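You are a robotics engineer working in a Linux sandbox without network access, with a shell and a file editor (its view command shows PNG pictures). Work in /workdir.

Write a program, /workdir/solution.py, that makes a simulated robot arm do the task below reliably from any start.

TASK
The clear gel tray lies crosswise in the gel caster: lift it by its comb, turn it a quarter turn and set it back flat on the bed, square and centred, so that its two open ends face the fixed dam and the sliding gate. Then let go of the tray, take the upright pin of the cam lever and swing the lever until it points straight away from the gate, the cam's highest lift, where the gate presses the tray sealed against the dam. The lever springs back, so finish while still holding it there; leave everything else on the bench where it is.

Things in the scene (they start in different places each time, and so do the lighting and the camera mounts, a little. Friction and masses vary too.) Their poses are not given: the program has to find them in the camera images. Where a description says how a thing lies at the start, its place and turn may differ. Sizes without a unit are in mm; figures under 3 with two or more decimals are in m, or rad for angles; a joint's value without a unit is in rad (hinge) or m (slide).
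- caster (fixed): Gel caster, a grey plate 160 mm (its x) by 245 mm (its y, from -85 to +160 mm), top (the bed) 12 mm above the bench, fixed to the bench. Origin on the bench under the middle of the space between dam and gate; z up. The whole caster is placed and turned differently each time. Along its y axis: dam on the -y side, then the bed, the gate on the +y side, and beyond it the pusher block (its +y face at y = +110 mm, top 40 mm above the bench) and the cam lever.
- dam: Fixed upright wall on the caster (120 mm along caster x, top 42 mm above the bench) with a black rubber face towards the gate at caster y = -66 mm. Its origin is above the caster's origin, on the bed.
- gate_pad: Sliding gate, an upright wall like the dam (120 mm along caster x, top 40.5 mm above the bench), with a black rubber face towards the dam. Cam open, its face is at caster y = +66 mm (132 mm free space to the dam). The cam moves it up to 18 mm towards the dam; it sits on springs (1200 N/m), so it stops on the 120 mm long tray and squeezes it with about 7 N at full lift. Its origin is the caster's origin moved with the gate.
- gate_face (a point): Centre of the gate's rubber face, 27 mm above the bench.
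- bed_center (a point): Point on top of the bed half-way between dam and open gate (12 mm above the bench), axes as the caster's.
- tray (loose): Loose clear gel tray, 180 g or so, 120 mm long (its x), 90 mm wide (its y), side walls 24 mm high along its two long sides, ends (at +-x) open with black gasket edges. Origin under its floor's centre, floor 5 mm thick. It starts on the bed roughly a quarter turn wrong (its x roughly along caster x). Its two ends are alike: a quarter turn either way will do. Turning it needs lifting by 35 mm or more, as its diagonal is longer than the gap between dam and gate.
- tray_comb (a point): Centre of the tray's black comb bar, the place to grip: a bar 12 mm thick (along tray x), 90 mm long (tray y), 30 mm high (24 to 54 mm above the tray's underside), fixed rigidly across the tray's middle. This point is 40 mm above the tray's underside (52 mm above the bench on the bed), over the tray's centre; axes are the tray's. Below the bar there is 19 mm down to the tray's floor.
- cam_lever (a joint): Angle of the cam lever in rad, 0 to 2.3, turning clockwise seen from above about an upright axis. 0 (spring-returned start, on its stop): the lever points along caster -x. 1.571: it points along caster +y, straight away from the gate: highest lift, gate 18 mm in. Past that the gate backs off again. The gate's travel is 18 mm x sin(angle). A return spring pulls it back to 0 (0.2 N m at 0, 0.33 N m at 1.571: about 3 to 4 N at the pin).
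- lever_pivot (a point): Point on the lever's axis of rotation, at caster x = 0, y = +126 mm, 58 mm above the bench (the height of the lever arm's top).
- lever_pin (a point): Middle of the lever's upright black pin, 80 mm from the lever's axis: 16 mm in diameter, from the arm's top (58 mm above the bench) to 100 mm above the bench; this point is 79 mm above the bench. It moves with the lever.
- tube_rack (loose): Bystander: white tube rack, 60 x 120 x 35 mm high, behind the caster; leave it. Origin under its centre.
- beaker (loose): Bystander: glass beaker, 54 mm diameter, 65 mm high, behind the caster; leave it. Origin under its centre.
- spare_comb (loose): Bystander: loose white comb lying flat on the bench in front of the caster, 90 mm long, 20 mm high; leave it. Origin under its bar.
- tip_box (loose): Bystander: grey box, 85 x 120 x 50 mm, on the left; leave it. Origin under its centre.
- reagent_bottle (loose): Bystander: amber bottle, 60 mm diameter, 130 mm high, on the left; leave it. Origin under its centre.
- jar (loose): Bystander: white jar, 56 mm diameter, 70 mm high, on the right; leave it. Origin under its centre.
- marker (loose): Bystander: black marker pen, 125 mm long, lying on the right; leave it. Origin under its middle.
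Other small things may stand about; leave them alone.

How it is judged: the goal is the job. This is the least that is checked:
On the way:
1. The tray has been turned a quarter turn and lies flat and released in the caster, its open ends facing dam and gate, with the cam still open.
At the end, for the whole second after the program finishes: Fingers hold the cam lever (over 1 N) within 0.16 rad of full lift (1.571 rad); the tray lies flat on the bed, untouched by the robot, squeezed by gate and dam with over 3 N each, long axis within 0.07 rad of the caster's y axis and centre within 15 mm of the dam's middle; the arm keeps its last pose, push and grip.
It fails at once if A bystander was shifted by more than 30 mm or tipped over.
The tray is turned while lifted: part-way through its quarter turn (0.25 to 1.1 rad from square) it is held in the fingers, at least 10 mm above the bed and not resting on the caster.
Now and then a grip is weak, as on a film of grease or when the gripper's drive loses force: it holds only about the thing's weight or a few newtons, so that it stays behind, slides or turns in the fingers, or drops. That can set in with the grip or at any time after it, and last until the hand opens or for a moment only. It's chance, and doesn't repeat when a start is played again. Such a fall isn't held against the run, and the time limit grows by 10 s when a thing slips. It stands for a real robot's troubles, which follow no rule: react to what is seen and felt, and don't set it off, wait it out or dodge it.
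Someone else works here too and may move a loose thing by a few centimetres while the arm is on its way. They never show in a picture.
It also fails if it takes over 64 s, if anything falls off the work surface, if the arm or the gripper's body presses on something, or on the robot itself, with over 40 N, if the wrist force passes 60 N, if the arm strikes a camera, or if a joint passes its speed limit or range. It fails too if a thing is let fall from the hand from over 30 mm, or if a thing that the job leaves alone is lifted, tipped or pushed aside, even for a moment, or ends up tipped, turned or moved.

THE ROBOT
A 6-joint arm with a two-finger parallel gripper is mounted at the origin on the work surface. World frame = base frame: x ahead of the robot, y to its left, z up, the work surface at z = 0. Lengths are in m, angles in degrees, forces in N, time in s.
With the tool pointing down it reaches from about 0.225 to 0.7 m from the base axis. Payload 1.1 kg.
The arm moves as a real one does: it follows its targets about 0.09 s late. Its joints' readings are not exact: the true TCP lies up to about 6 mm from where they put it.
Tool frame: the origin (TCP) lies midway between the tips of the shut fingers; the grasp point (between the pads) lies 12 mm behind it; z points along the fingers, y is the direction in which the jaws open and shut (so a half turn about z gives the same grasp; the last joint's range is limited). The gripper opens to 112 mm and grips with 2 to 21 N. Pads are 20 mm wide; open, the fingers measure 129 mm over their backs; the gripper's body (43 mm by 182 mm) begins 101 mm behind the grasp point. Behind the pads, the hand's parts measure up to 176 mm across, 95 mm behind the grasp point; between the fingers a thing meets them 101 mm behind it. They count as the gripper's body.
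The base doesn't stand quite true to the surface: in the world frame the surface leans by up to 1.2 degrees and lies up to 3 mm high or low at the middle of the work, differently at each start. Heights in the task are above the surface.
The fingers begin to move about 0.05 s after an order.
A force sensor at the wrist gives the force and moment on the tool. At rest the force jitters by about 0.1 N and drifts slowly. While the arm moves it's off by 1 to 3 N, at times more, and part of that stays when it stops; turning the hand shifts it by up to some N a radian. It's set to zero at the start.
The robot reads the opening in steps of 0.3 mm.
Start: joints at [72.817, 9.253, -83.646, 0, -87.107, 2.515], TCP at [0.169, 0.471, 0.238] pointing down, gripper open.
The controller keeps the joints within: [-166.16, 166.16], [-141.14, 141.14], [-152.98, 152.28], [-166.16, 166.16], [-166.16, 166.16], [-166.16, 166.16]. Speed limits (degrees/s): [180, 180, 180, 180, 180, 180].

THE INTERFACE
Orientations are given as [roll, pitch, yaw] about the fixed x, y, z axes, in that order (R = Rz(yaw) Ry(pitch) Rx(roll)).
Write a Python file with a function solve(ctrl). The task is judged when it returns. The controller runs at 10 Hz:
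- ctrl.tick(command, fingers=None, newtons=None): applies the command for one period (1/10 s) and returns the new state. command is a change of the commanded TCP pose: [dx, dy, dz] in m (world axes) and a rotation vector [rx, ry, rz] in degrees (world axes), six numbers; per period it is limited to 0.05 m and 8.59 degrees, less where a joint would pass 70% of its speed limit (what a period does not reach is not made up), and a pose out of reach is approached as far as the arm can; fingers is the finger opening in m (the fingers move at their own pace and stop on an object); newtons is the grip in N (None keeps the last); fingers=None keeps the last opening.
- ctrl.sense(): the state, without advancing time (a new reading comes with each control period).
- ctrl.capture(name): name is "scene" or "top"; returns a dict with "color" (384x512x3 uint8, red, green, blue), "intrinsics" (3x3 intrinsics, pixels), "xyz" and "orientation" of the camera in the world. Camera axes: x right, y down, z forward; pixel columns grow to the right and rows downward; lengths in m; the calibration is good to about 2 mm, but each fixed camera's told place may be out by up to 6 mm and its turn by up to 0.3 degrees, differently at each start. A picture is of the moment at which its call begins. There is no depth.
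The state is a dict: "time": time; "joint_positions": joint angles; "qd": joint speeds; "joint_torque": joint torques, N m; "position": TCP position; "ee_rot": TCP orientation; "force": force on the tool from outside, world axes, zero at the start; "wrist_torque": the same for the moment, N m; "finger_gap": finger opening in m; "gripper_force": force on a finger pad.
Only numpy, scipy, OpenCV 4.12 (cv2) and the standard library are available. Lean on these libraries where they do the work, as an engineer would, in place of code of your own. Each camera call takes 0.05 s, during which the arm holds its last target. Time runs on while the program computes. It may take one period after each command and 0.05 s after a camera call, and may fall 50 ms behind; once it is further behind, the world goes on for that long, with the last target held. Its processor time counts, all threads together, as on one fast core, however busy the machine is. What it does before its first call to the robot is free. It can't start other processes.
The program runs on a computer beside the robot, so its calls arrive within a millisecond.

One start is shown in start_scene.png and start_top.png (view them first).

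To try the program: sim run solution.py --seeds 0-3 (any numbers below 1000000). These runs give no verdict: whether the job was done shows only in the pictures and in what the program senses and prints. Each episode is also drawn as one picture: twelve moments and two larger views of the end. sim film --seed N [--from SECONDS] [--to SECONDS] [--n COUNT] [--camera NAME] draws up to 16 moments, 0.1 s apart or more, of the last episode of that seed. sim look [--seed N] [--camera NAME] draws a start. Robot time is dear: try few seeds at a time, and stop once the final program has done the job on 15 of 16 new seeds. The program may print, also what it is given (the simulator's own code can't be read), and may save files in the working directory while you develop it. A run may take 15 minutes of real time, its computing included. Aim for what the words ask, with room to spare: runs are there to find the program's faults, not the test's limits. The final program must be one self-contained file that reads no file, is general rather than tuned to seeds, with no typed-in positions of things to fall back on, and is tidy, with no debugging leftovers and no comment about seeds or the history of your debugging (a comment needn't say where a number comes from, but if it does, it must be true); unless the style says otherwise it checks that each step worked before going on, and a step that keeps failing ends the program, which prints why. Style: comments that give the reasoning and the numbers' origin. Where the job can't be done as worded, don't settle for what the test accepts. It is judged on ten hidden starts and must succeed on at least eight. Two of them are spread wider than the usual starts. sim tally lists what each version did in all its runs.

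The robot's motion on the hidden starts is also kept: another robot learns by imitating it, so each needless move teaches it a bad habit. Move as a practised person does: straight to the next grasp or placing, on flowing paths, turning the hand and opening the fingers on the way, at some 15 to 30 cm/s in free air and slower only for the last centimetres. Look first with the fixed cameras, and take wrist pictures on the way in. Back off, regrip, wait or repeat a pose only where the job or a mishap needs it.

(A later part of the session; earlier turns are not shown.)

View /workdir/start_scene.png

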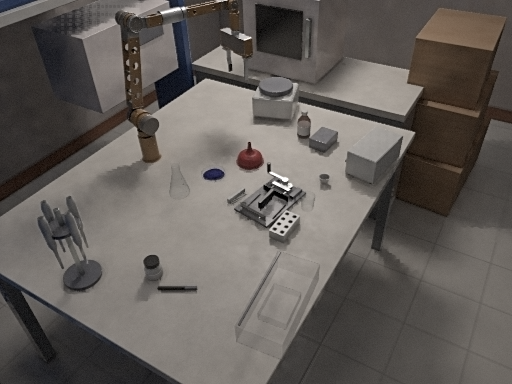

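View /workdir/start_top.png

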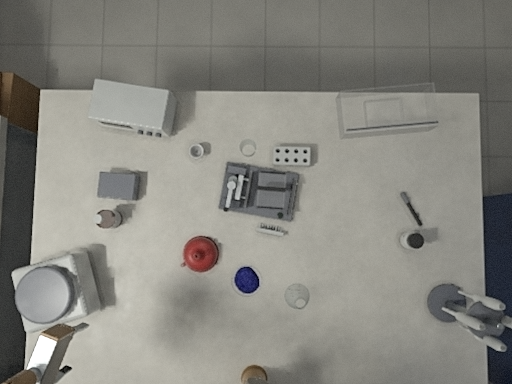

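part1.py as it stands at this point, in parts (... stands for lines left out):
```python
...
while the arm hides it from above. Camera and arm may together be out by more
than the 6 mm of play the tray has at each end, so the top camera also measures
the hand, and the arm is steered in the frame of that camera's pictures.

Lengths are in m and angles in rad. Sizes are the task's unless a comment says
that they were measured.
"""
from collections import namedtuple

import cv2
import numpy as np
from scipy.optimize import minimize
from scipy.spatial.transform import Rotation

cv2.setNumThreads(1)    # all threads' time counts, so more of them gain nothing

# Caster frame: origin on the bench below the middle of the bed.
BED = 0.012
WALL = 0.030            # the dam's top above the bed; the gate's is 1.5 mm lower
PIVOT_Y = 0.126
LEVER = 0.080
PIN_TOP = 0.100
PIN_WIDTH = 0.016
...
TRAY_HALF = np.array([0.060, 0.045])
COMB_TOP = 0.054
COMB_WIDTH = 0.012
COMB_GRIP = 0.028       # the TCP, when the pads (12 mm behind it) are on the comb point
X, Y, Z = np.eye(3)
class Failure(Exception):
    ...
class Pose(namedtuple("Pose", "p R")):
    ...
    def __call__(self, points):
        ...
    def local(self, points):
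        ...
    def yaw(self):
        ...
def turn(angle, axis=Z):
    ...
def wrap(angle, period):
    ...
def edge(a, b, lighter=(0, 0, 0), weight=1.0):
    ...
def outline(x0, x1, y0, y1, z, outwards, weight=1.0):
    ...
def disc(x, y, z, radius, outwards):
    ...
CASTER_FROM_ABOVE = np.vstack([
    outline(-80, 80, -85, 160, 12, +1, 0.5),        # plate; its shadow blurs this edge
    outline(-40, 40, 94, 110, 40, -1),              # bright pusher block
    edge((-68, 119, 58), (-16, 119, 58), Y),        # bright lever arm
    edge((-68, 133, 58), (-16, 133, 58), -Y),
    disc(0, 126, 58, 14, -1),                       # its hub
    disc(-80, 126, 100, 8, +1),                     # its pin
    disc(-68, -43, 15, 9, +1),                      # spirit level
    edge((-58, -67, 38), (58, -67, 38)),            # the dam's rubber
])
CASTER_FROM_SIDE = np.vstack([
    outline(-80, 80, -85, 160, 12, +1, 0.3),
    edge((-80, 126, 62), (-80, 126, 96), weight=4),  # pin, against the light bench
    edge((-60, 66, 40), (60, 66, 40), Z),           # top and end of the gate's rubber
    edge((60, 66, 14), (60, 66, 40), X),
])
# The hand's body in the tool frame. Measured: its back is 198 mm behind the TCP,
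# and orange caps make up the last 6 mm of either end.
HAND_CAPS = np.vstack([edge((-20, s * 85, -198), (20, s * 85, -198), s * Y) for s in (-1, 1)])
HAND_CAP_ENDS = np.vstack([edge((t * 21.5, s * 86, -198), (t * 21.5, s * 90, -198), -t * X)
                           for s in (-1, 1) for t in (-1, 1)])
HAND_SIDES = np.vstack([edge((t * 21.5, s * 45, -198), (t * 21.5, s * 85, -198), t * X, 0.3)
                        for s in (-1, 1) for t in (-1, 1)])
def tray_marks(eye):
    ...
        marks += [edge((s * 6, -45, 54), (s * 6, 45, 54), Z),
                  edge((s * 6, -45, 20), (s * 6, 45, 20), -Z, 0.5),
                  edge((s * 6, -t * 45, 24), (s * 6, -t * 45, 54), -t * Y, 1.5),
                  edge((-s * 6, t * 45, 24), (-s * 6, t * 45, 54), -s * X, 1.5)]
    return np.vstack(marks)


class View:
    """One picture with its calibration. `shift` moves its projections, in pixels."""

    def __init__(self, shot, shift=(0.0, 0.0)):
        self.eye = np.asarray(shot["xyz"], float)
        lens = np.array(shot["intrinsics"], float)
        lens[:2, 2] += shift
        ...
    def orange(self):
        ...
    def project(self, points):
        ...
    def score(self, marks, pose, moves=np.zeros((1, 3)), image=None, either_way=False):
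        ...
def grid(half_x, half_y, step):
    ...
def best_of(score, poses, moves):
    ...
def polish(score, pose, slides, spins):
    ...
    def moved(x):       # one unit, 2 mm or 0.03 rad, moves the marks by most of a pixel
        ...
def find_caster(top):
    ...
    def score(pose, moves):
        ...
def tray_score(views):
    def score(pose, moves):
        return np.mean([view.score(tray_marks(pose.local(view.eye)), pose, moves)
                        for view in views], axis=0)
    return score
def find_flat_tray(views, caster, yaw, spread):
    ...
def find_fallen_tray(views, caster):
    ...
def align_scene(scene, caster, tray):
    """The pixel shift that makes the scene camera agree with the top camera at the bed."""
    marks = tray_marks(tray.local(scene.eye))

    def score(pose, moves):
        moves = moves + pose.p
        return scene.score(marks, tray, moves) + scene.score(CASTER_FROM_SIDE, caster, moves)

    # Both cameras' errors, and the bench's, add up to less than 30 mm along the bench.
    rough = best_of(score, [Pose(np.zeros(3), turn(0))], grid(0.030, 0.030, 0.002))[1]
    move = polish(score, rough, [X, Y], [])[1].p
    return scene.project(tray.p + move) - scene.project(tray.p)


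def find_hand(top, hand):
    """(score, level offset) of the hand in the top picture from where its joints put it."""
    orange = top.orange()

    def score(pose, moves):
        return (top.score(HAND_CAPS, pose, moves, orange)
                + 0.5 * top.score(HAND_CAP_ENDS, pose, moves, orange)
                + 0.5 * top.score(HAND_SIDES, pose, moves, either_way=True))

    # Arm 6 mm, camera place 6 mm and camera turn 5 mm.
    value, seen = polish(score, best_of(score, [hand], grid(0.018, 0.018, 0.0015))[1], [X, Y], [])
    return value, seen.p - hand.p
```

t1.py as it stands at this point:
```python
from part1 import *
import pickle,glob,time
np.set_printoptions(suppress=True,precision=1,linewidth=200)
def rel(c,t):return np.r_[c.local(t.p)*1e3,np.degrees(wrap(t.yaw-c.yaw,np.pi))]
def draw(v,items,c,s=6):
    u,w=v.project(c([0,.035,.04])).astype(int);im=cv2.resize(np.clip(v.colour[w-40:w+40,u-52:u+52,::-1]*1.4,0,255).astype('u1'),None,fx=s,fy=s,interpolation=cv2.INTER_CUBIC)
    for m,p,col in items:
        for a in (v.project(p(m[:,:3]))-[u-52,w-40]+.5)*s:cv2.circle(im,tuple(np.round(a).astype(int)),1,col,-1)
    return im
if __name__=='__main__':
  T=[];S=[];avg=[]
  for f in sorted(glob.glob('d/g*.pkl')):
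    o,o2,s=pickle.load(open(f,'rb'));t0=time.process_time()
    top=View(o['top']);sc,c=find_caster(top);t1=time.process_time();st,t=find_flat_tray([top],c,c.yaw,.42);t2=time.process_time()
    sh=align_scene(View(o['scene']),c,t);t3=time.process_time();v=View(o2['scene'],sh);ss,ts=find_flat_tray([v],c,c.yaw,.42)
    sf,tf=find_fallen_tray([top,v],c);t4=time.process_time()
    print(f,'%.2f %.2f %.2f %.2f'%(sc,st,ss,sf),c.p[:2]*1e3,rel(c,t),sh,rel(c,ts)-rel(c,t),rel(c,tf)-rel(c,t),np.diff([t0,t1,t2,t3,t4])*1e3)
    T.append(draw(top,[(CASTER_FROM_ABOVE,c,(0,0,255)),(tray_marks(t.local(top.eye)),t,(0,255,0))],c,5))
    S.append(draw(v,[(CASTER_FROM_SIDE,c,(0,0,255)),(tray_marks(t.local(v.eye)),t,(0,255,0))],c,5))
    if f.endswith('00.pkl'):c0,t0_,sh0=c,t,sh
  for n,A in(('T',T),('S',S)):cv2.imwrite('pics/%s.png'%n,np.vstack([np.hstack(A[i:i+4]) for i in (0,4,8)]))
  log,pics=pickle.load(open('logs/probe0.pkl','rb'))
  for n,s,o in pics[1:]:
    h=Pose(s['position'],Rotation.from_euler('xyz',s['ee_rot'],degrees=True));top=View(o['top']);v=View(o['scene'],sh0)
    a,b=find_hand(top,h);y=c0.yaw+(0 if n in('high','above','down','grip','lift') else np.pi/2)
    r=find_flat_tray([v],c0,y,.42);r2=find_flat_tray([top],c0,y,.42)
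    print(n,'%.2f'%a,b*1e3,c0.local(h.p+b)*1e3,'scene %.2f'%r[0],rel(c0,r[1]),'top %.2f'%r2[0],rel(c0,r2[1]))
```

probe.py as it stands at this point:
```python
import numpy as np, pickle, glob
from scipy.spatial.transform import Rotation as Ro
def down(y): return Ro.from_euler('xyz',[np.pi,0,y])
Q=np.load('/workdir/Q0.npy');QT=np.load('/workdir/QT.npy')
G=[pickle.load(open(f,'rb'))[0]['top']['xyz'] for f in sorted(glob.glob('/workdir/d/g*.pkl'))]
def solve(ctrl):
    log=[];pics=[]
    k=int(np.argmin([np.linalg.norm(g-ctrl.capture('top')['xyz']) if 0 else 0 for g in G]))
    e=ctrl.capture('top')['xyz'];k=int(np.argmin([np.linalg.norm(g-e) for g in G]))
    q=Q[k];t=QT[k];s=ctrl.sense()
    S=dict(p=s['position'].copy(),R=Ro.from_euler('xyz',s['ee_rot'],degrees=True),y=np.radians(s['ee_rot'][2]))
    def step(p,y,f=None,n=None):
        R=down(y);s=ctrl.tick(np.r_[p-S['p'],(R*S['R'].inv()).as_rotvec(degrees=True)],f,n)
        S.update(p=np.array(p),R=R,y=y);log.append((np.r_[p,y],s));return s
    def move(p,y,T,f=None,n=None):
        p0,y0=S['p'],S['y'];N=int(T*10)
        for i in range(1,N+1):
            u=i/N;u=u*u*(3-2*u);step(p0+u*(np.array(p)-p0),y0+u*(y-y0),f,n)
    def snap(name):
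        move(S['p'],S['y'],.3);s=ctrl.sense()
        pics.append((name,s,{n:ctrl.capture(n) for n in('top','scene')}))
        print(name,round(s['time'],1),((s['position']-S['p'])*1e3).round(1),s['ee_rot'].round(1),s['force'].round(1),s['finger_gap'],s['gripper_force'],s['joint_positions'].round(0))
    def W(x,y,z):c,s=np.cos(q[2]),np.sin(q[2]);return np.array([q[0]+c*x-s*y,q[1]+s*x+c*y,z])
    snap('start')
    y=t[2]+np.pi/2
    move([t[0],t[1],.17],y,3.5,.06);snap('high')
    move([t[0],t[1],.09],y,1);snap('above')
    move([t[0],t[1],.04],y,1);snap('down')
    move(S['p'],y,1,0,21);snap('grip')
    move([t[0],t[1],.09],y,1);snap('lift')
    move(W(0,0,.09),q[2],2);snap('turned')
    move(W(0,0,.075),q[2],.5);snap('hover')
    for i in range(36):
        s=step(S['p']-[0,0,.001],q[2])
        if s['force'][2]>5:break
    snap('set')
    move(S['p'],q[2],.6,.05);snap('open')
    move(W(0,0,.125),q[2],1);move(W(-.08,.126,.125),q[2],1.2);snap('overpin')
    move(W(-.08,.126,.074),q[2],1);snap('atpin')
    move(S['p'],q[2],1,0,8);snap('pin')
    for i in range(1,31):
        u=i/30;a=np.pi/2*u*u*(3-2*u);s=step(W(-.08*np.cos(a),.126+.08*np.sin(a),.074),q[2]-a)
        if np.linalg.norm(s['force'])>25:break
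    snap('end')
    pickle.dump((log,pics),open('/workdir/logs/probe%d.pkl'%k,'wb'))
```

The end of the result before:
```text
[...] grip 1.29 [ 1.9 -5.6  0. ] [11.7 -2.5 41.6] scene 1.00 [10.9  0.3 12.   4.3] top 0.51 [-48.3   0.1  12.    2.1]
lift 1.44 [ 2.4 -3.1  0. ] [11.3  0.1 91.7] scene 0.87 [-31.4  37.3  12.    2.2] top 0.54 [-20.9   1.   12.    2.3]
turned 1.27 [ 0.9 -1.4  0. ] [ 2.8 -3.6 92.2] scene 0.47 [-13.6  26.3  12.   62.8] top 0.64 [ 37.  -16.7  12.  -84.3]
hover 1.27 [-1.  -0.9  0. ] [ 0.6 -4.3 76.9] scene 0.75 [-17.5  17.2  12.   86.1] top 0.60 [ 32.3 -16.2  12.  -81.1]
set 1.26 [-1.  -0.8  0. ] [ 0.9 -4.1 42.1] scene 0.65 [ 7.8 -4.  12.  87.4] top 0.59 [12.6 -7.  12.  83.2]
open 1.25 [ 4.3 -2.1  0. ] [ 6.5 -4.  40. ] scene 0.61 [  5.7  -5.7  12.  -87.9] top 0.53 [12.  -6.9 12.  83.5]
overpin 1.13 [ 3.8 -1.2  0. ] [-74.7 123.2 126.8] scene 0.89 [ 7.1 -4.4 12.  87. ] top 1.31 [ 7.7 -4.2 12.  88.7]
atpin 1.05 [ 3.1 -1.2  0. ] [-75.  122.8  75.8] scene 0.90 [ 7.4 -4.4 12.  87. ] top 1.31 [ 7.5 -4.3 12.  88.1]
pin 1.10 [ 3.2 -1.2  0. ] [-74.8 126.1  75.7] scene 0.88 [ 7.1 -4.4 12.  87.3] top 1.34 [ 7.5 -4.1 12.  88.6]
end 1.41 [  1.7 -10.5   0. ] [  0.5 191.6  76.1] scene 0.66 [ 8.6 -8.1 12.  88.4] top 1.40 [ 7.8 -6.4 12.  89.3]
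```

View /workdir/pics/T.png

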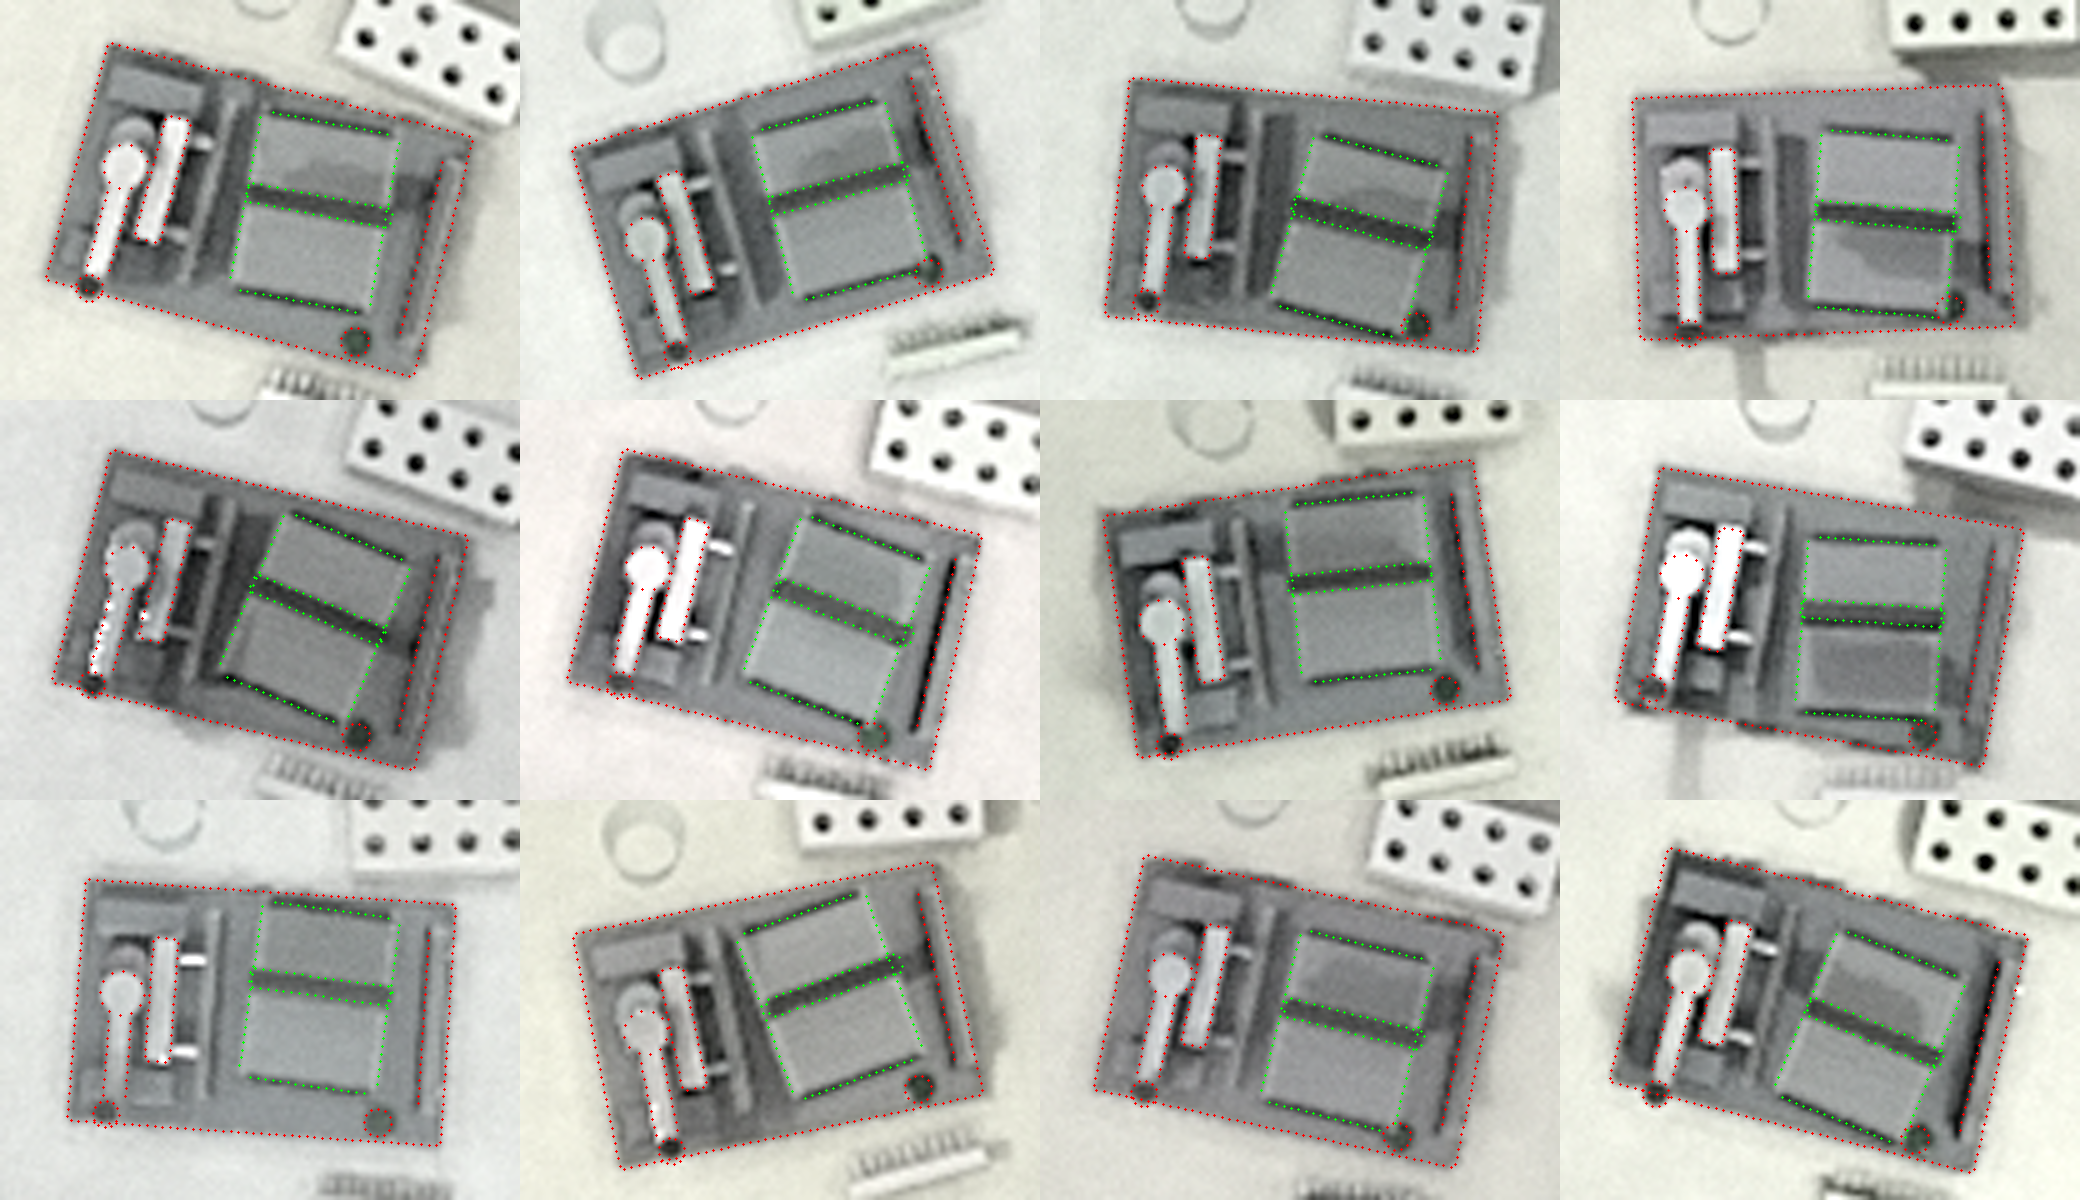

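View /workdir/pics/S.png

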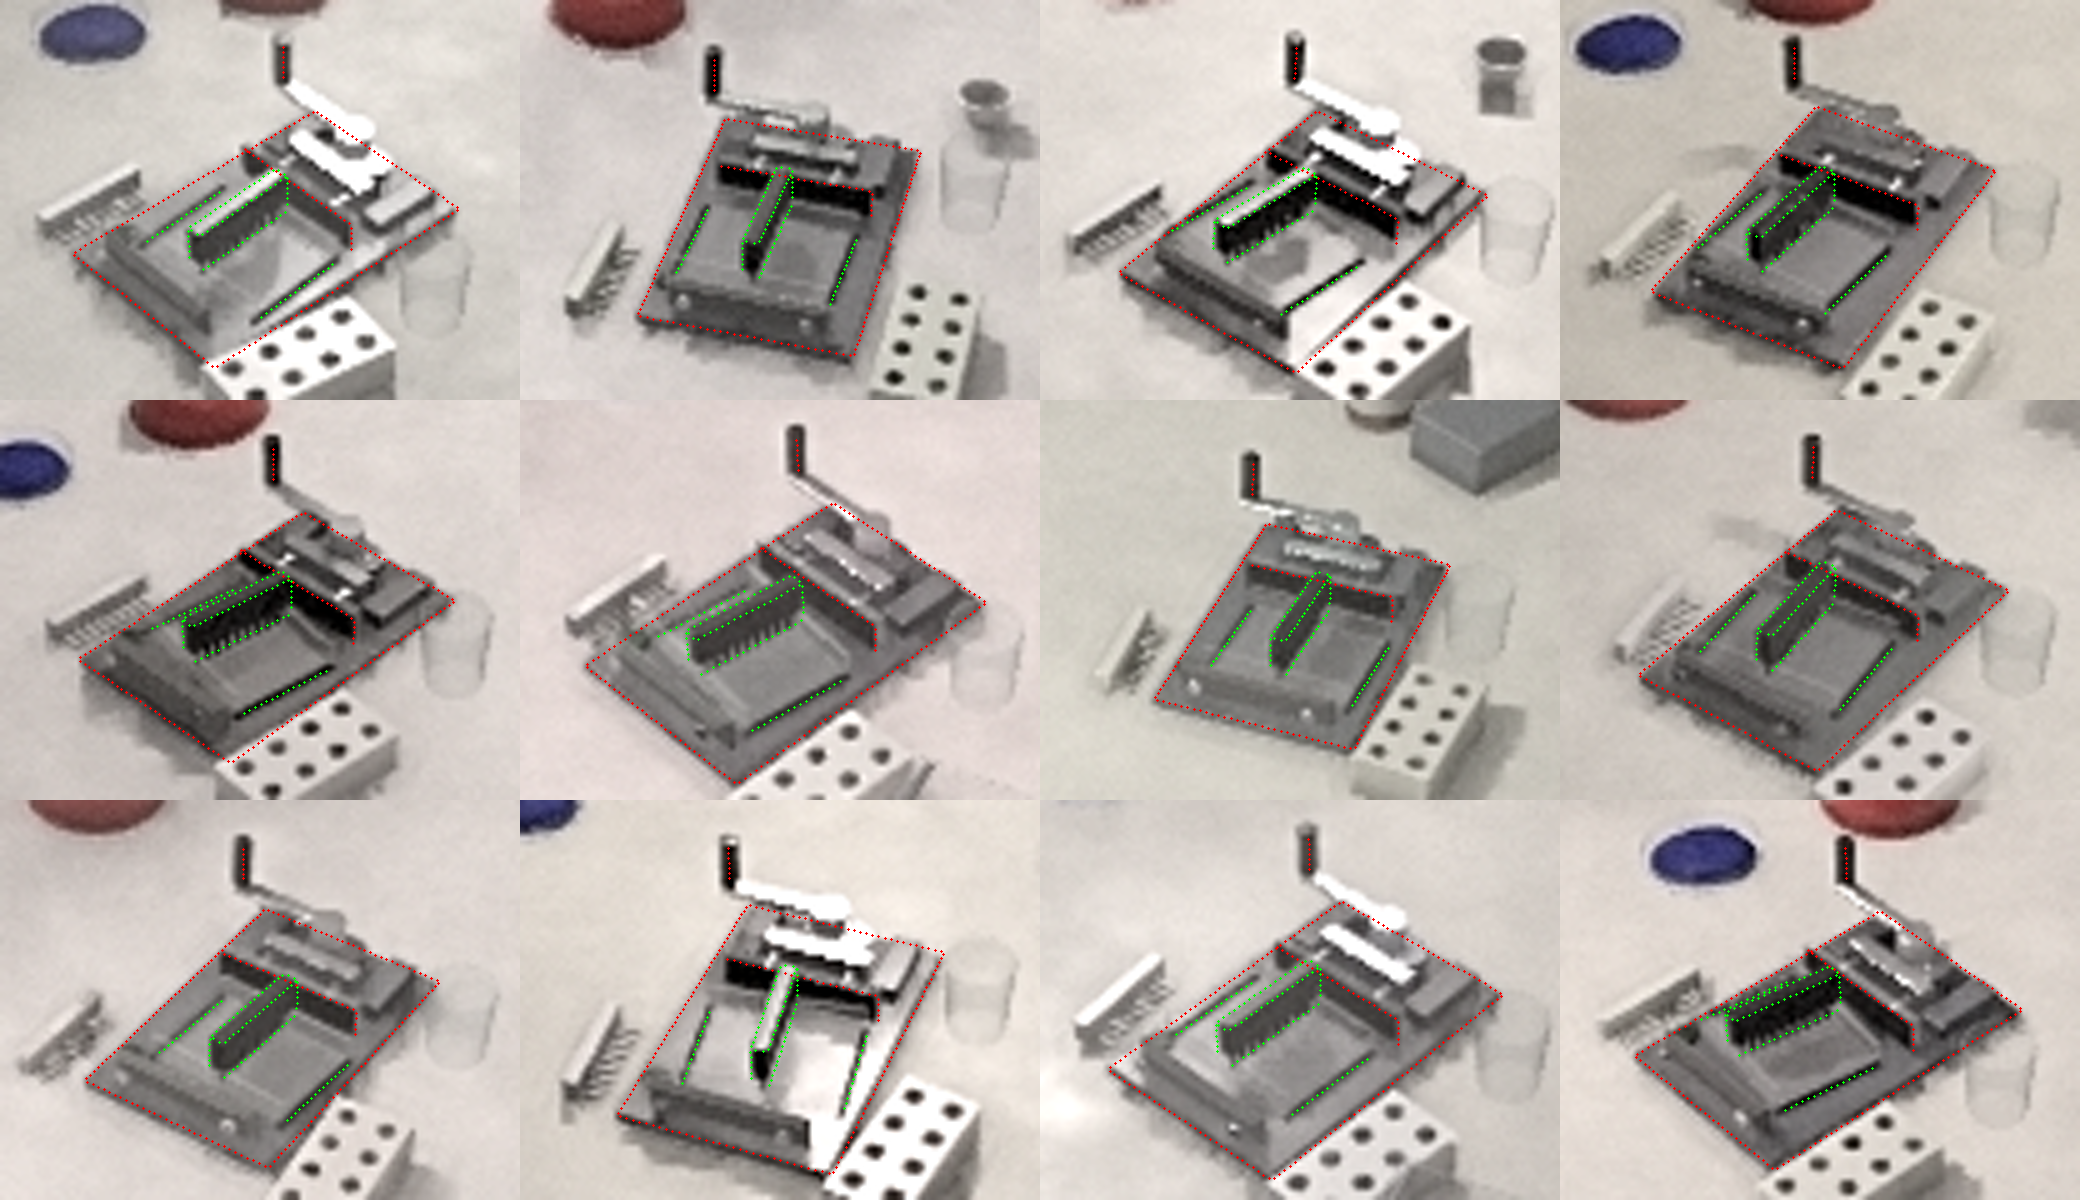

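```bash
cd /workdir; python3 - <<'E'
s=open('part1.py').read()
a=s.index("# The hand's body in the tool frame"); b=s.index("class View:")
s=s[:a]+'''

@lru_cache
def tray_marks(from_above, s, t):
    """The tray's edges for a camera on its side s (+1 or -1) in x and t in y."""
    marks = [edge((k * 58.5, -40, 4), (k * 58.5, 40, 4), weight=1.5) for k in (-1, 1)]  # gaskets
    marks.append(outline(-6, 6, -45, 45, 54, +1))                   # top of the comb
    if from_above:
        # The clear side walls show lighter than the bed.
        marks += [edge((-55, k * 45, 16), (55, k * 45, 16), -k * Y) for k in (-1, 1)]
    else:
        # From the side the comb's top may glare, but its upright faces stay black.
        marks += [edge((s * 6, -45, 54), (s * 6, 45, 54), Z),
                  edge((s * 6, -45, 20), (s * 6, 45, 20), -Z, 0.5),
                  edge((s * 6, -t * 45, 24), (s * 6, -t * 45, 54), -t * Y, 1.5),
                  edge((-s * 6, t * 45, 24), (-s * 6, t * 45, 54), -s * X, 1.5)]
    return np.vstack(marks)


'''+s[b:]
s=s.replace("from collections import namedtuple\n","from collections import namedtuple\nfrom functools import lru_cache\n")
s=s.replace('''        return np.mean([view.score(tray_marks(pose.local(view.eye)), pose, moves)
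                        for view in views], axis=0)
''','''        total = 0
        for view in views:
            x, y, z = pose.local(view.eye)
            marks = tray_marks(z > 2 * np.hypot(x, y), np.sign(x), np.sign(y))
            total = total + view.score(marks, pose, moves)
        return total / len(views)
''')
s=s.replace('''    marks = tray_marks(tray.local(scene.eye))

    def score''','''
    def score''').replace("scene.score(marks, tray, moves) + scene","tray_score([scene])(tray, moves) + scene")
a=s.index("    orange = top.orange()"); b=s.index("    # Arm 6 mm")
s=s[:a]+'''    # Measured: the body reaches from 123 to 198 mm behind the TCP, and orange caps
    # make up the last 6 mm of either end. The caps' inner edges have the body itself
    # as their background, so they give the place along the jaws best.
    caps = [edge((-20, s * 85, -198), (20, s * 85, -198), s * Y) for s in (-1, 1)]
    sides = []
    for t in (-1, 1):
        # Where the camera sees a side face, the outline is that face's lower edge.
        x, z = t * 21.5, -123 if t * hand.local(top.eye)[0] > 0.0215 else -198
        for s in (-1, 1):
            caps.append(edge((x, s * 86, z), (x, s * 90, z), -t * X, 1.5))
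            sides.append(edge((x, s * 45, z), (x, s * 85, z), t * X))
    caps, sides, orange = np.vstack(caps), np.vstack(sides), top.orange()

    def score(pose, moves):
        return (top.score(caps, pose, moves, orange)
                + 0.4 * top.score(sides, pose, moves, either_way=True))

'''+s[b:]
open('part1.py','w').write(s)
t=open('t1.py').read()
t=t.replace("tray_marks(t.local(top.eye))","tray_marks(True,1,1)").replace("tray_marks(t.local(v.eye))","tray_marks(False,*np.sign(t.local(v.eye)[:2]))")
open('t1.py','w').write(t)
E
OMP_NUM_THREADS=1 python3 t1.py | tail -15
cat > part2.py <<'E'


# ------------------------------------------------------------------ moving

PERIOD = 0.1
FREE_SPEED = 0.28       # m/s in free air
SPIN = np.radians(75)   # per second; the controller allows 86 degrees
DOWN = turn(np.pi, X)   # the tool pointing down, jaws along y


def curve(start, via, end, turned=None):
    """A Bezier path of poses, as a function on 0..1, drawn towards the points `via`.

    `turned` gives the share of the hand's turn that belongs to each via point.
    """
    points = np.array([start.p, *via, end.p])
    shares = np.linspace(0, 1, len(points)) if turned is None else [0, *turned, 1]
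    bezier = BPoly(np.column_stack([points, shares])[:, None], [0, 1])
    whole_turn = (end.R * start.R.inv()).as_rotvec()

    def path(u):
        *p, share = bezier(u)
        return Pose(np.array(p), Rotation.from_rotvec(share * whole_turn) * start.R)
    return path


def timed(path, speed, ramp):
    """The path's parameter for each period: steady speed, with `ramp` s to start and to stop."""
    us = np.linspace(0, 1, 41)
    poses = [path(u) for u in us]
    takes = np.cumsum([0] + [np.hypot(np.linalg.norm(b.p - a.p) / speed,
                                      (b.R * a.R.inv()).magnitude() / SPIN) + 1e-6
                             for a, b in zip(poses, poses[1:])])
    n = int(np.ceil((takes[-1] + ramp) / PERIOD))
    t = (np.arange(n) + 0.5) * PERIOD
    pace = np.sin(np.pi / 2 * np.minimum(1, np.minimum(t, t[::-1]) / ramp)) ** 2
    return np.interp(np.cumsum(pace) / pace.sum() * takes[-1], takes, us)


class Arm:
    """The robot, with poses in the frame of the top camera's pictures."""

    def __init__(self, ctrl):
        self.ctrl = ctrl
        self.state = ctrl.sense()
        self.sent = self.reading        # the sum of all commands so far
        self.slack = np.zeros(3)        # reading minus `sent`, at rest
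        self.bias = np.zeros(3)         # seen minus reading

    @property
    def reading(self):
        return Pose(np.array(self.state["position"], float),
                    Rotation.from_euler("xyz", self.state["ee_rot"], degrees=True))

    @property
    def position(self):
        return self.reading.p + self.bias

    @property
    def target(self):
        return Pose(self.sent.p + self.slack + self.bias, self.sent.R)

    @property
    def force(self):
        return np.array(self.state["force"], float)

    @property
    def gap(self):
        return self.state["finger_gap"]

    def step(self, pose=None, fingers=None, newtons=None):
        """One period towards `pose`, or holding still."""
        now = self.target
        pose = now if pose is None else pose
        move, spin = pose.p - now.p, (pose.R * now.R.inv()).as_rotvec(degrees=True)
        self.state = self.ctrl.tick(np.r_[move, spin], fingers, newtons)
        self.sent = Pose(self.sent.p + move, pose.R)

    def glide(self, path, speed=FREE_SPEED, ramp=0.4, fingers=None, limit=15.0, while_=None):
        """Follow a path. False if cut short: by `limit` N more force, or by `while_` failing."""
        before = self.force
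        for u in timed(path, speed, ramp):
            self.step(path(u), fingers)
            if np.linalg.norm(self.force - before) > limit:
                # The target runs ahead of the arm; taking it back ends the push.
                self.step(Pose(self.position, self.sent.R))
                return False
            if while_ and not while_():
                return False
        return True

    def travel(self, via, end, fingers=None, ramp=0.4):
        """Move the empty hand through free air."""
        if not self.glide(curve(self.target, via, end), ramp=ramp, fingers=fingers, limit=25.0):
            raise Failure("the hand met something in free air")

    def holds(self, width):
        return abs(self.gap - width) < 0.004

    def firm(self, newtons):
        return self.state["gripper_force"] > 0.5 * newtons

    def grip(self, width, newtons):
        """Close the fingers; True once they press firmly on something `width` thick."""
        for _ in range(10):
            self.step(fingers=0.0, newtons=newtons)
            if self.holds(width) and self.firm(newtons):
                return True
        return False

    def let_go(self, opening):
        """Start opening, and wait only until the pads are 4 mm clear on either side."""
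        clear = min(self.gap + 0.008, opening - 0.002)
        for _ in range(10):
            self.step(fingers=opening)
            if self.gap > clear:
                return


# ------------------------------------------------------------------ the job

TRIES = 4               # a round takes up to about 14 s of the 64 s allowed
GRIP = 14.0             # N: the tray weighs 2 N and the lever pushes back with 4 N
OPEN = 0.046            # 15 mm or more clear on either side of comb or pin
LIFT = 0.058            # clears the walls even if the comb slides 26 mm, to the fingertips
PIN_GRIP = 0.077        # TCP height: 19 mm above the lever's arm, 23 mm of pin in the pads
SAFE = 0.130            # TCP height that clears the pin, and a tray lying on the walls
GOOD_FIT = 0.8          # measured: right fits from above score over 1, wrong ones about 0.6


class Job:
    def __init__(self, ctrl):
        self.ctrl = ctrl
        self.arm = Arm(ctrl)
        top, scene = View(ctrl.capture("top")), ctrl.capture("scene")
        score, self.caster = find_caster(top)
        if score < GOOD_FIT:
            raise Failure("the caster is not to be seen")
        score, self.tray = find_flat_tray([top], self.caster, self.caster.yaw, 0.56)
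        if score < GOOD_FIT:
            raise Failure("no tray is to be seen lying crosswise in the caster")
        self.shift = align_scene(View(scene), self.caster, self.tray)
        self.hand_seen = False

    def note(self, text):
        print(f"{self.arm.state['time']:.1f} s: {text}")

    def look(self, camera):
        return View(self.ctrl.capture(camera), self.shift if camera == "scene" else (0, 0))

    def over(self, x, y, z):
        """The hand pointing down at a point in the caster's frame, jaws along caster y."""
        return Pose(self.caster([x, y, z]), self.caster.R * DOWN)

    def measure_hand(self):
        """Update the arm's bias from the top camera."""
        hand = self.arm.reading
        score, bias = find_hand(self.look("top"), hand)
        if score < GOOD_FIT:
            self.note("the hand is not clear in the picture; going on with the last estimate")
            return
        change = bias - self.arm.bias
        if self.hand_seen:
            # Only the part along the jaws is sharp. The looks before and after the
            # quarter turn thus give one direction each.
            jaws = hand.R.apply(Y) * (1, 1, 0)
            change = jaws * (change @ jaws)
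        self.arm.bias = self.arm.bias + change
        self.hand_seen = True

    # -------------------------------------------------------------- the tray

    def at_comb(self, height):
        """The hand square to the tray, jaws across the comb, its TCP `height` above the underside."""
        # Of the two grasps, take the one that turns clockwise to square, as the lever
        # does later: the last joint then stays within about 110 degrees of its middle.
        yaw = wrap(self.tray.yaw + np.pi / 2 - self.caster.yaw - 0.7, np.pi) + 0.7
        half_turns = round((self.caster.yaw + yaw - self.tray.yaw - np.pi / 2) / np.pi)
        return Pose(self.tray(height * Z), self.tray.R * turn((half_turns + 0.5) * np.pi) * DOWN)

    def follow_tray(self):
        """Someone may have moved the tray; the scene camera sees it under the hand."""
        if abs(self.tray.p[2] - BED) > 0.004:
            return      # it has only just been found, on a wall
        scene = self.look("scene")
        stayed = polish(tray_score([scene]), self.tray, [X, Y], [Z])[0]
        score, tray = find_flat_tray([scene], self.caster, self.tray.yaw, 0.42)
        # This view alone is good to about 5 mm, so the top camera's pose is kept
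        # unless another fits clearly better or lies well away from it.
        ends = [0.045 * Y, -0.045 * Y]
        if score > 1.15 * stayed or (score > 0.99 * stayed
                                     and np.abs(tray(ends) - self.tray(ends)).max() > 0.008):
            self.note("the tray has been moved")
            self.tray = tray

    def take_tray(self):
        """Go to the comb and grip it; True if it is held."""
        arm = self.arm
        hover = self.at_comb(COMB_TOP + 0.030)
        # Staying high until near the end clears the pin and whatever stands on the bench.
        far = np.linalg.norm(hover.p - arm.target.p)
        if far > 0.005:
            arm.travel([hover.p + min(0.09, far / 2) * Z], hover, OPEN, ramp=0.5)
        self.measure_hand()
        self.follow_tray()
        hover = self.at_comb(COMB_TOP + 0.025)
        down = curve(arm.target, [hover.p, hover.p], self.at_comb(COMB_GRIP), [1, 1])
        if not arm.glide(down, 0.12, limit=8.0):
            self.note("the fingers met something on the way down to the comb")
            return False
        if not arm.grip(COMB_WIDTH, GRIP):
            self.note("no firm grip on the comb")
            return False
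        # The arm has stood still while closing. Along the jaws the comb may push it
        # aside, so only the other directions count.
        jaws, error = arm.sent.R.apply(Y), arm.reading.p - arm.sent.p - arm.slack
        arm.slack = arm.slack + error - jaws * (error @ jaws)
        return True

    def has_tray(self):
        return self.arm.holds(COMB_WIDTH)

    def lower(self, place):
        """Lower the held tray to `place` until it touches something.

        Returns how far above `place` that was, and the side (along caster y) that touched.
        """
        arm = self.arm
        force, moment = arm.force, np.array(arm.state["wrist_torque"], float)

        def touches():      # its own weight, and 2 N more, which is above the sensor's noise
            return arm.force[2] - force[2] > 4.0

        # The last sideways correction is made at once, before the tray is between the walls.
        top = np.r_[place.p[:2], arm.target.p[2] - 0.004]
        path = curve(arm.target, [top, top], Pose(place.p - 0.008 * Z, place.R), [1, 1])
        us = np.linspace(0, 1, 60)
        heights = np.array([path(u).p[2] for u in us])
        z, speed, felt = heights[0], 0.0, 0
        while felt < 2 and z > heights[-1] and self.has_tray():
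            if not felt:
                # 6 cm/s, easing to 1.5 cm/s at the height where the bed is expected.
                speed = min(speed + 0.02, 0.06, max(0.015, 3.5 * (z - place.p[2])))
                z -= speed * PERIOD
            arm.step(path(np.interp(-z, -heights, us)))
            felt = felt + 1 if touches() else 0
        height = arm.position[2] - place.p[2]
        # The moment about caster x tells the side, less the part due to the sideways
        # force, which acts 0.28 m below the sensor (measured).
        push = self.caster.R.inv().apply(arm.force - force)
        twist = self.caster.R.inv().apply(arm.state["wrist_torque"] - moment)
        return height, np.sign(twist[0] - 0.28 * push[1])

    def turn_tray(self):
        """Lift, turn and set down the held tray; True if it met the bed where expected."""
        arm = self.arm
        place = self.over(0, 0, BED + COMB_GRIP)
        above = Pose(place.p + LIFT * Z, place.R)
        # Both via points lie straight up, so the turn gets under way only above the walls.
        up = np.r_[arm.target.p[:2], max(above.p[2], arm.target.p[2] + 0.03)]
        if not arm.glide(curve(arm.target, [up, up], above, [0, 0]), 0.16, 0.3,
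                         while_=self.has_tray):
            if self.has_tray():
                self.note("the tray caught on something; setting it down")
                self.lower(Pose(np.r_[arm.target.p[:2], place.p[2]], arm.target.R))
            else:
                self.note("the tray slipped from the fingers")
            return False
        self.measure_hand()
        for last in (False, False, True):
            height, side = self.lower(place)
            if not self.has_tray():
                self.note("the tray slipped from the fingers")
                return False
            # A tray that slid in the fingers lands early too, but by less than a wall's height.
            if height < WALL - 0.005 or last:
                return abs(height) < 0.007
            self.note("an end of the tray came down on a wall")
            # Half the tray's play: a small overlap is cleared without reaching the other wall.
            place = Pose(place.p - side * 0.006 * self.caster.R.apply(Y), place.R)
            arm.glide(curve(arm.target, [], Pose(arm.position + 0.012 * Z, place.R)), 0.08, 0.2,
                      limit=np.inf)

    def seated(self, tray):
        """Whether the tray is flat, square and centred between dam and gate."""
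        x, y, z = self.caster.local(tray.p)
        askew = wrap(tray.yaw - self.caster.yaw - np.pi / 2, np.pi)
        # The walls leave 6 mm of play in y, and the gate squares up what is left of the turn.
        return (abs(x) < 0.011 and abs(y) < 0.009 and abs(z - BED) < 0.006
                and abs(askew) < 0.07 and tray.R.apply(Z)[2] > np.cos(0.1))

    def tray_in_place(self):
        score, tray = find_flat_tray([self.look("top")], self.caster,
                                     self.caster.yaw + np.pi / 2, 0.21)
        return score > GOOD_FIT and self.seated(tray)

    def find_tray_again(self):
        """After a mishap: rise, and find out how the tray lies."""
        arm = self.arm
        # Leaving along the fingers' own line does not drag the comb.
        back = -arm.target.R.apply(Z)
        clear = max(self.tray(COMB_TOP * Z)[2] + 0.030, arm.target.p[2])
        if abs(wrap(arm.target.yaw - self.at_comb(0).yaw, np.pi)) < 0.2:
            # Barely turned, so it may simply have stayed behind: no need to step aside.
            rise = arm.target.p + (clear - arm.target.p[2]) * back
            arm.travel([], Pose(rise, arm.target.R), OPEN)
            score, tray = find_flat_tray([self.look("scene")], self.caster, self.tray.yaw, 0.21)
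            if score > GOOD_FIT and np.linalg.norm(tray.p - self.tray.p) < 0.012:
                return
        # Beyond the lever, neither hand nor forearm hides the bed from the top camera.
        aside = self.over(-LEVER, PIVOT_Y + 0.05, SAFE)
        up = arm.target.p + (SAFE + 0.02 - arm.target.p[2]) * back
        arm.travel([up, up], aside, OPEN)
        score, self.tray = find_fallen_tray([self.look("top"), self.look("scene")], self.caster)
        if score < 0.8 * GOOD_FIT:      # the side view scores lower than the top view
            raise Failure("the tray is no longer to be seen in the caster")

    # -------------------------------------------------------------- the lever

    def at_pin(self, angle, radius=LEVER, height=PIN_GRIP):
        """The hand at the pin with the lever at `angle`.

        The jaws stay across the lever, so that a pad's face drives the pin, not friction.
        """
        p = self.caster([-radius * np.cos(angle), PIVOT_Y + radius * np.sin(angle), height])
        # Measured: pointing down, the arm is fully stretched at 0.80 m, and the wrist
        # is 0.31 m above the TCP. Close to that, the hand leans out to gain reach.
        reach = np.hypot(*p[:2])
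        lean = turn(max(0.0, reach - 0.77) / 0.31, np.cross(p, Z) / reach)
        return Pose(p, lean * self.caster.R * turn(-angle) * DOWN)

    def lever_angle(self):
        x, y, _ = self.caster.local(self.arm.position)
        return np.arctan2(y - PIVOT_Y, -x)

    def go_to_pin(self):
        """One arch: up off the comb, over the gate and down around the pin."""
        arm, pin = self.arm, self.at_pin(0)
        here, high = arm.target.p, SAFE + 0.02
        up, over = np.r_[here[:2], high], np.r_[pin.p[:2], high]
        path = curve(arm.target, [up, over, over], pin, [0, 1, 1])
        return arm.glide(path, 0.22, 0.5, OPEN, limit=10.0)

    def has_pin(self):
        return self.arm.holds(PIN_WIDTH)

    def swing(self):
        """Swing the gripped lever to full lift; True if it is held there."""
        arm = self.arm
        free = self.free_force
        radius, height = LEVER, PIN_GRIP

        def push(angle):
            # The pin's circle is fixed, so the hand gives way across it, by 0.15 mm a
            # period for each newton over the sensor's noise (the arm has 1 to 3 N/mm).
            nonlocal radius, height
            force, at = self.caster.R.inv().apply(arm.force - free), self.lever_angle()
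            across = np.array([force @ (-np.cos(at), np.sin(at), 0), force[2]])
            give = 0.00015 * (across - np.clip(across, -1.5, 1.5))
            radius = np.clip(radius + give[0], LEVER - 0.004, LEVER + 0.004)
            height = np.clip(height + give[1], PIN_GRIP - 0.006, PIN_GRIP + 0.006)
            arm.step(self.at_pin(angle, radius, height))
            return self.has_pin() and np.linalg.norm(force) < 30

        # Measured: the return spring holds the arm about 0.06 rad behind its target.
        goal = np.pi / 2 + 0.06
        for u in timed(lambda u: self.at_pin(u * goal), 0.16, 0.4):
            if not push(u * goal):
                return False
        for settled in range(12):
            error = np.pi / 2 - self.lever_angle()
            if settled >= 2:
                if abs(error) < 0.04:
                    return arm.firm(GRIP)
                goal += np.clip(0.4 * error, -0.03, 0.03)
            if not push(goal):
                return False
        return False

    def release_lever(self):
        """Let the lever back to its stop gently if it is still in the hand, and open."""
        arm, angle = self.arm, self.lever_angle()
        if arm.gap > PIN_WIDTH / 2 and angle > 0.1:
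            start = arm.target
            offset = start.p - self.at_pin(angle).p

            def path(u):
                pose = self.at_pin(angle * (1 - u))
                return Pose(pose.p + offset * (1 - u), pose.R)
            arm.glide(path, 0.16, limit=30.0)
        arm.let_go(OPEN)

    def clamp(self):
        """From around the pin: grip it and swing it, again if the grip fails."""
        arm = self.arm
        for _ in range(TRIES):
            self.free_force = arm.force
            if arm.grip(PIN_WIDTH, GRIP) and self.swing():
                return
            self.note("the lever is not held firmly at full lift; taking the pin again")
            missed = arm.gap < PIN_WIDTH / 2
            self.release_lever()
            if missed:
                self.go_to_pin()
                self.measure_hand()
                arm.glide(curve(arm.target, [], self.at_pin(0)), 0.05, 0.2)
        raise Failure("the lever could not be held at full lift")

    # -------------------------------------------------------------- in order

    def run(self):
        for _ in range(TRIES + 1):
            if not self.seated(self.tray):
                landed = self.take_tray() and self.turn_tray()
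                self.arm.let_go(OPEN)
                if not landed:
                    self.find_tray_again()
                    if not self.seated(self.tray):
                        continue
            if not self.go_to_pin():
                self.note("the fingers met something on the way to the pin")
            elif not self.tray_in_place():
                self.note("the tray does not lie as it should")
            else:
                self.clamp()
                if self.tray_in_place():
                    self.note("done: the tray is clamped and the lever is held")
                    return
                self.note("the tray shifted under the gate")
                self.release_lever()
            self.find_tray_again()
        raise Failure("the tray could not be seated and clamped")


def solve(ctrl):
    try:
        Job(ctrl).run()
    except Failure as failure:
        print("Stopped:", failure)
E
sed -i 's/^from scipy.optimize import minimize/from scipy.interpolate import BPoly\nfrom scipy.optimize import minimize/' part1.py
cat part1.py part2.py > solution.py
cat > dev.py <<'E'
import sys,pickle,os,numpy as np,time
sys.path.insert(0,'/workdir')
import solution as S
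FAULT=None
class P:
    def __init__(s,c):s.c=c;s.log=[];s.pics=[];s.job=None
    def sense(s):return s.c.sense()
    def tick(s,cmd,f=None,n=None):
        if FAULT:cmd,f,n=FAULT(s,cmd,f,n)
        r=s.c.tick(cmd,f,n);s.log.append((np.array(cmd),f,r));return r
    def capture(s,n):
        r=s.c.capture(n);s.pics.append((n,s.log[-1][2] if s.log else s.c.sense(),r));return r
def solve(ctrl):
    p=P(ctrl);j=None
    try:
        j=p.job=S.Job(p);j.run()
    except S.Failure as e:print('Stopped',e)
    p.capture('scene');p.capture('top')
    k=len(os.listdir('/workdir/logs'));print('log',k,'bias',(j.arm.bias*1e3).round(1),'slack',(j.arm.slack*1e3).round(1),'angle %.3f'%j.lever_angle(),'F',j.arm.force.round(1))
    pickle.dump((p.log,p.pics),open('/workdir/logs/r%03d.pkl'%k,'wb'))
E
cat > fake.py <<'E'
# offline dry run against the saved pictures: an ideal arm, to catch code errors and check the paths
import pickle,numpy as np,solution as S
from scipy.spatial.transform import Rotation as Ro
log,pics=pickle.load(open('logs/probe0.pkl','rb'));D={n:(s,o) for n,s,o in pics}
class C:
    def __init__(s):s.s=dict(D['start'][0]);s.f=.11;s.L=[]
    def sense(s):return s.s
    def capture(s,n):
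        k=min(('start','above','turned','atpin','end'),key=lambda k:np.linalg.norm(D[k][0]['position']-s.s['position'])+abs(D[k][0]['ee_rot'][2]-s.s['ee_rot'][2])/1000);return D[k][1][n]
    def tick(s,c,f=None,n=None):
        t=dict(s.s);t['position']=t['position']+c[:3];t['ee_rot']=(Ro.from_rotvec(c[3:],degrees=True)*Ro.from_euler('xyz',t['ee_rot'],degrees=True)).as_euler('xyz',degrees=True);t['time']+=.1
        if f is not None:s.f=f
        t['finger_gap']=max(s.f,.014);t['gripper_force']=14;t['force']=np.array([0,0,max(0,.04-t['position'][2])*3000]);s.s=t
        print('%.1f'%t['time'],(j.caster.local(t['position'])*1e3).round(0),round(t['ee_rot'][2]),'v %.0f w %.0f'%(np.linalg.norm(c[:3])*1e3,np.linalg.norm(c[3:])*10),s.f);return t
j=S.Job(C());j.run()
E
python3 fake.py | column -c 200
```

```text
d/g10.pkl 1.35 1.34 1.11 1.21 [ 626.7 -185.9] [-6.6  5.  12.  -1.7] [2. 0.] [-0.2  2.   0.   0.3] [-0.1  0.4  0.   0.2] [  49.5   28.8   18.6 1004.7]
d/g11.pkl 1.53 1.44 1.19 1.31 [ 511.  -136.7] [-9.9  2.  12.  -8.3] [-0.9  1.7] [-0.7  0.4  0.   0.4] [-0.2 -0.1  0.   0.3] [ 50.6  31.8  25.2 836.6]
high 1.03 [ 2.9 -1.4  0. ] [ 11.5   4.2 171.8] scene 1.16 [ 6.3  3.1 12.   4.4] top 0.49 [-18.1  -3.8  12.    1.3]
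above 0.95 [ 2.8 -1.3  0. ] [11.6  1.9 91.8] scene 1.01 [ 6.4  2.6 12.   4.7] top 0.61 [-20.6   0.7  12.    3.6]
down 0.87 [ 2.3 -5.4  0. ] [12.2 -2.2 41.8] scene 0.94 [ 6.4 -0.2 12.   7.2] top 0.54 [23.8  7.2 12.   6.6]
grip 0.90 [ 2.  -5.3  0. ] [11.7 -2.2 41.6] scene 1.00 [10.9  0.3 12.   4.3] top 0.51 [-48.3   0.1  12.    2.1]
lift 0.98 [ 2.1 -3.5  0. ] [11.1 -0.3 91.7] scene 0.87 [-31.4  37.3  12.    2.2] top 0.54 [-20.9   1.   12.    2.3]
turned 0.90 [ 0.7 -1.4  0. ] [ 2.7 -3.7 92.2] scene 0.47 [-13.6  26.3  12.   62.8] top 0.64 [ 37.  -16.7  12.  -84.3]
hover 0.93 [ 0.8 -1.4  0. ] [ 2.4 -4.3 76.9] scene 0.75 [-17.5  17.2  12.   86.1] top 0.60 [ 32.3 -16.2  12.  -81.1]
set 0.90 [ 0.9 -1.   0. ] [ 2.8 -3.9 42.1] scene 0.65 [ 7.8 -4.  12.  87.4] top 0.59 [12.6 -7.  12.  83.2]
open 0.88 [ 0.6 -0.2  0. ] [ 2.5 -3.1 40. ] scene 0.61 [  5.7  -5.7  12.  -87.9] top 0.53 [12.  -6.9 12.  83.5]
overpin 0.85 [ 4.4 -2.   0. ] [-73.9 122.6 126.8] scene 0.89 [ 7.1 -4.4 12.  87. ] top 1.31 [ 7.7 -4.2 12.  88.7]
atpin 0.80 [ 4.6 -2.6  0. ] [-73.1 121.9  75.8] scene 0.90 [ 7.4 -4.4 12.  87. ] top 1.31 [ 7.5 -4.3 12.  88.1]
pin 0.84 [ 4.6 -2.4  0. ] [-73.1 125.2  75.7] scene 0.88 [ 7.1 -4.4 12.  87.3] top 1.34 [ 7.5 -4.1 12.  88.6]
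end 1.05 [ 4.3 -3.2  0. ] [  1.1 199.3  76.1] scene 0.66 [ 8.6 -8.1 12.  88.4] top 1.40 [ 7.8 -6.4 12.  89.3]
bash: column: command not found
```

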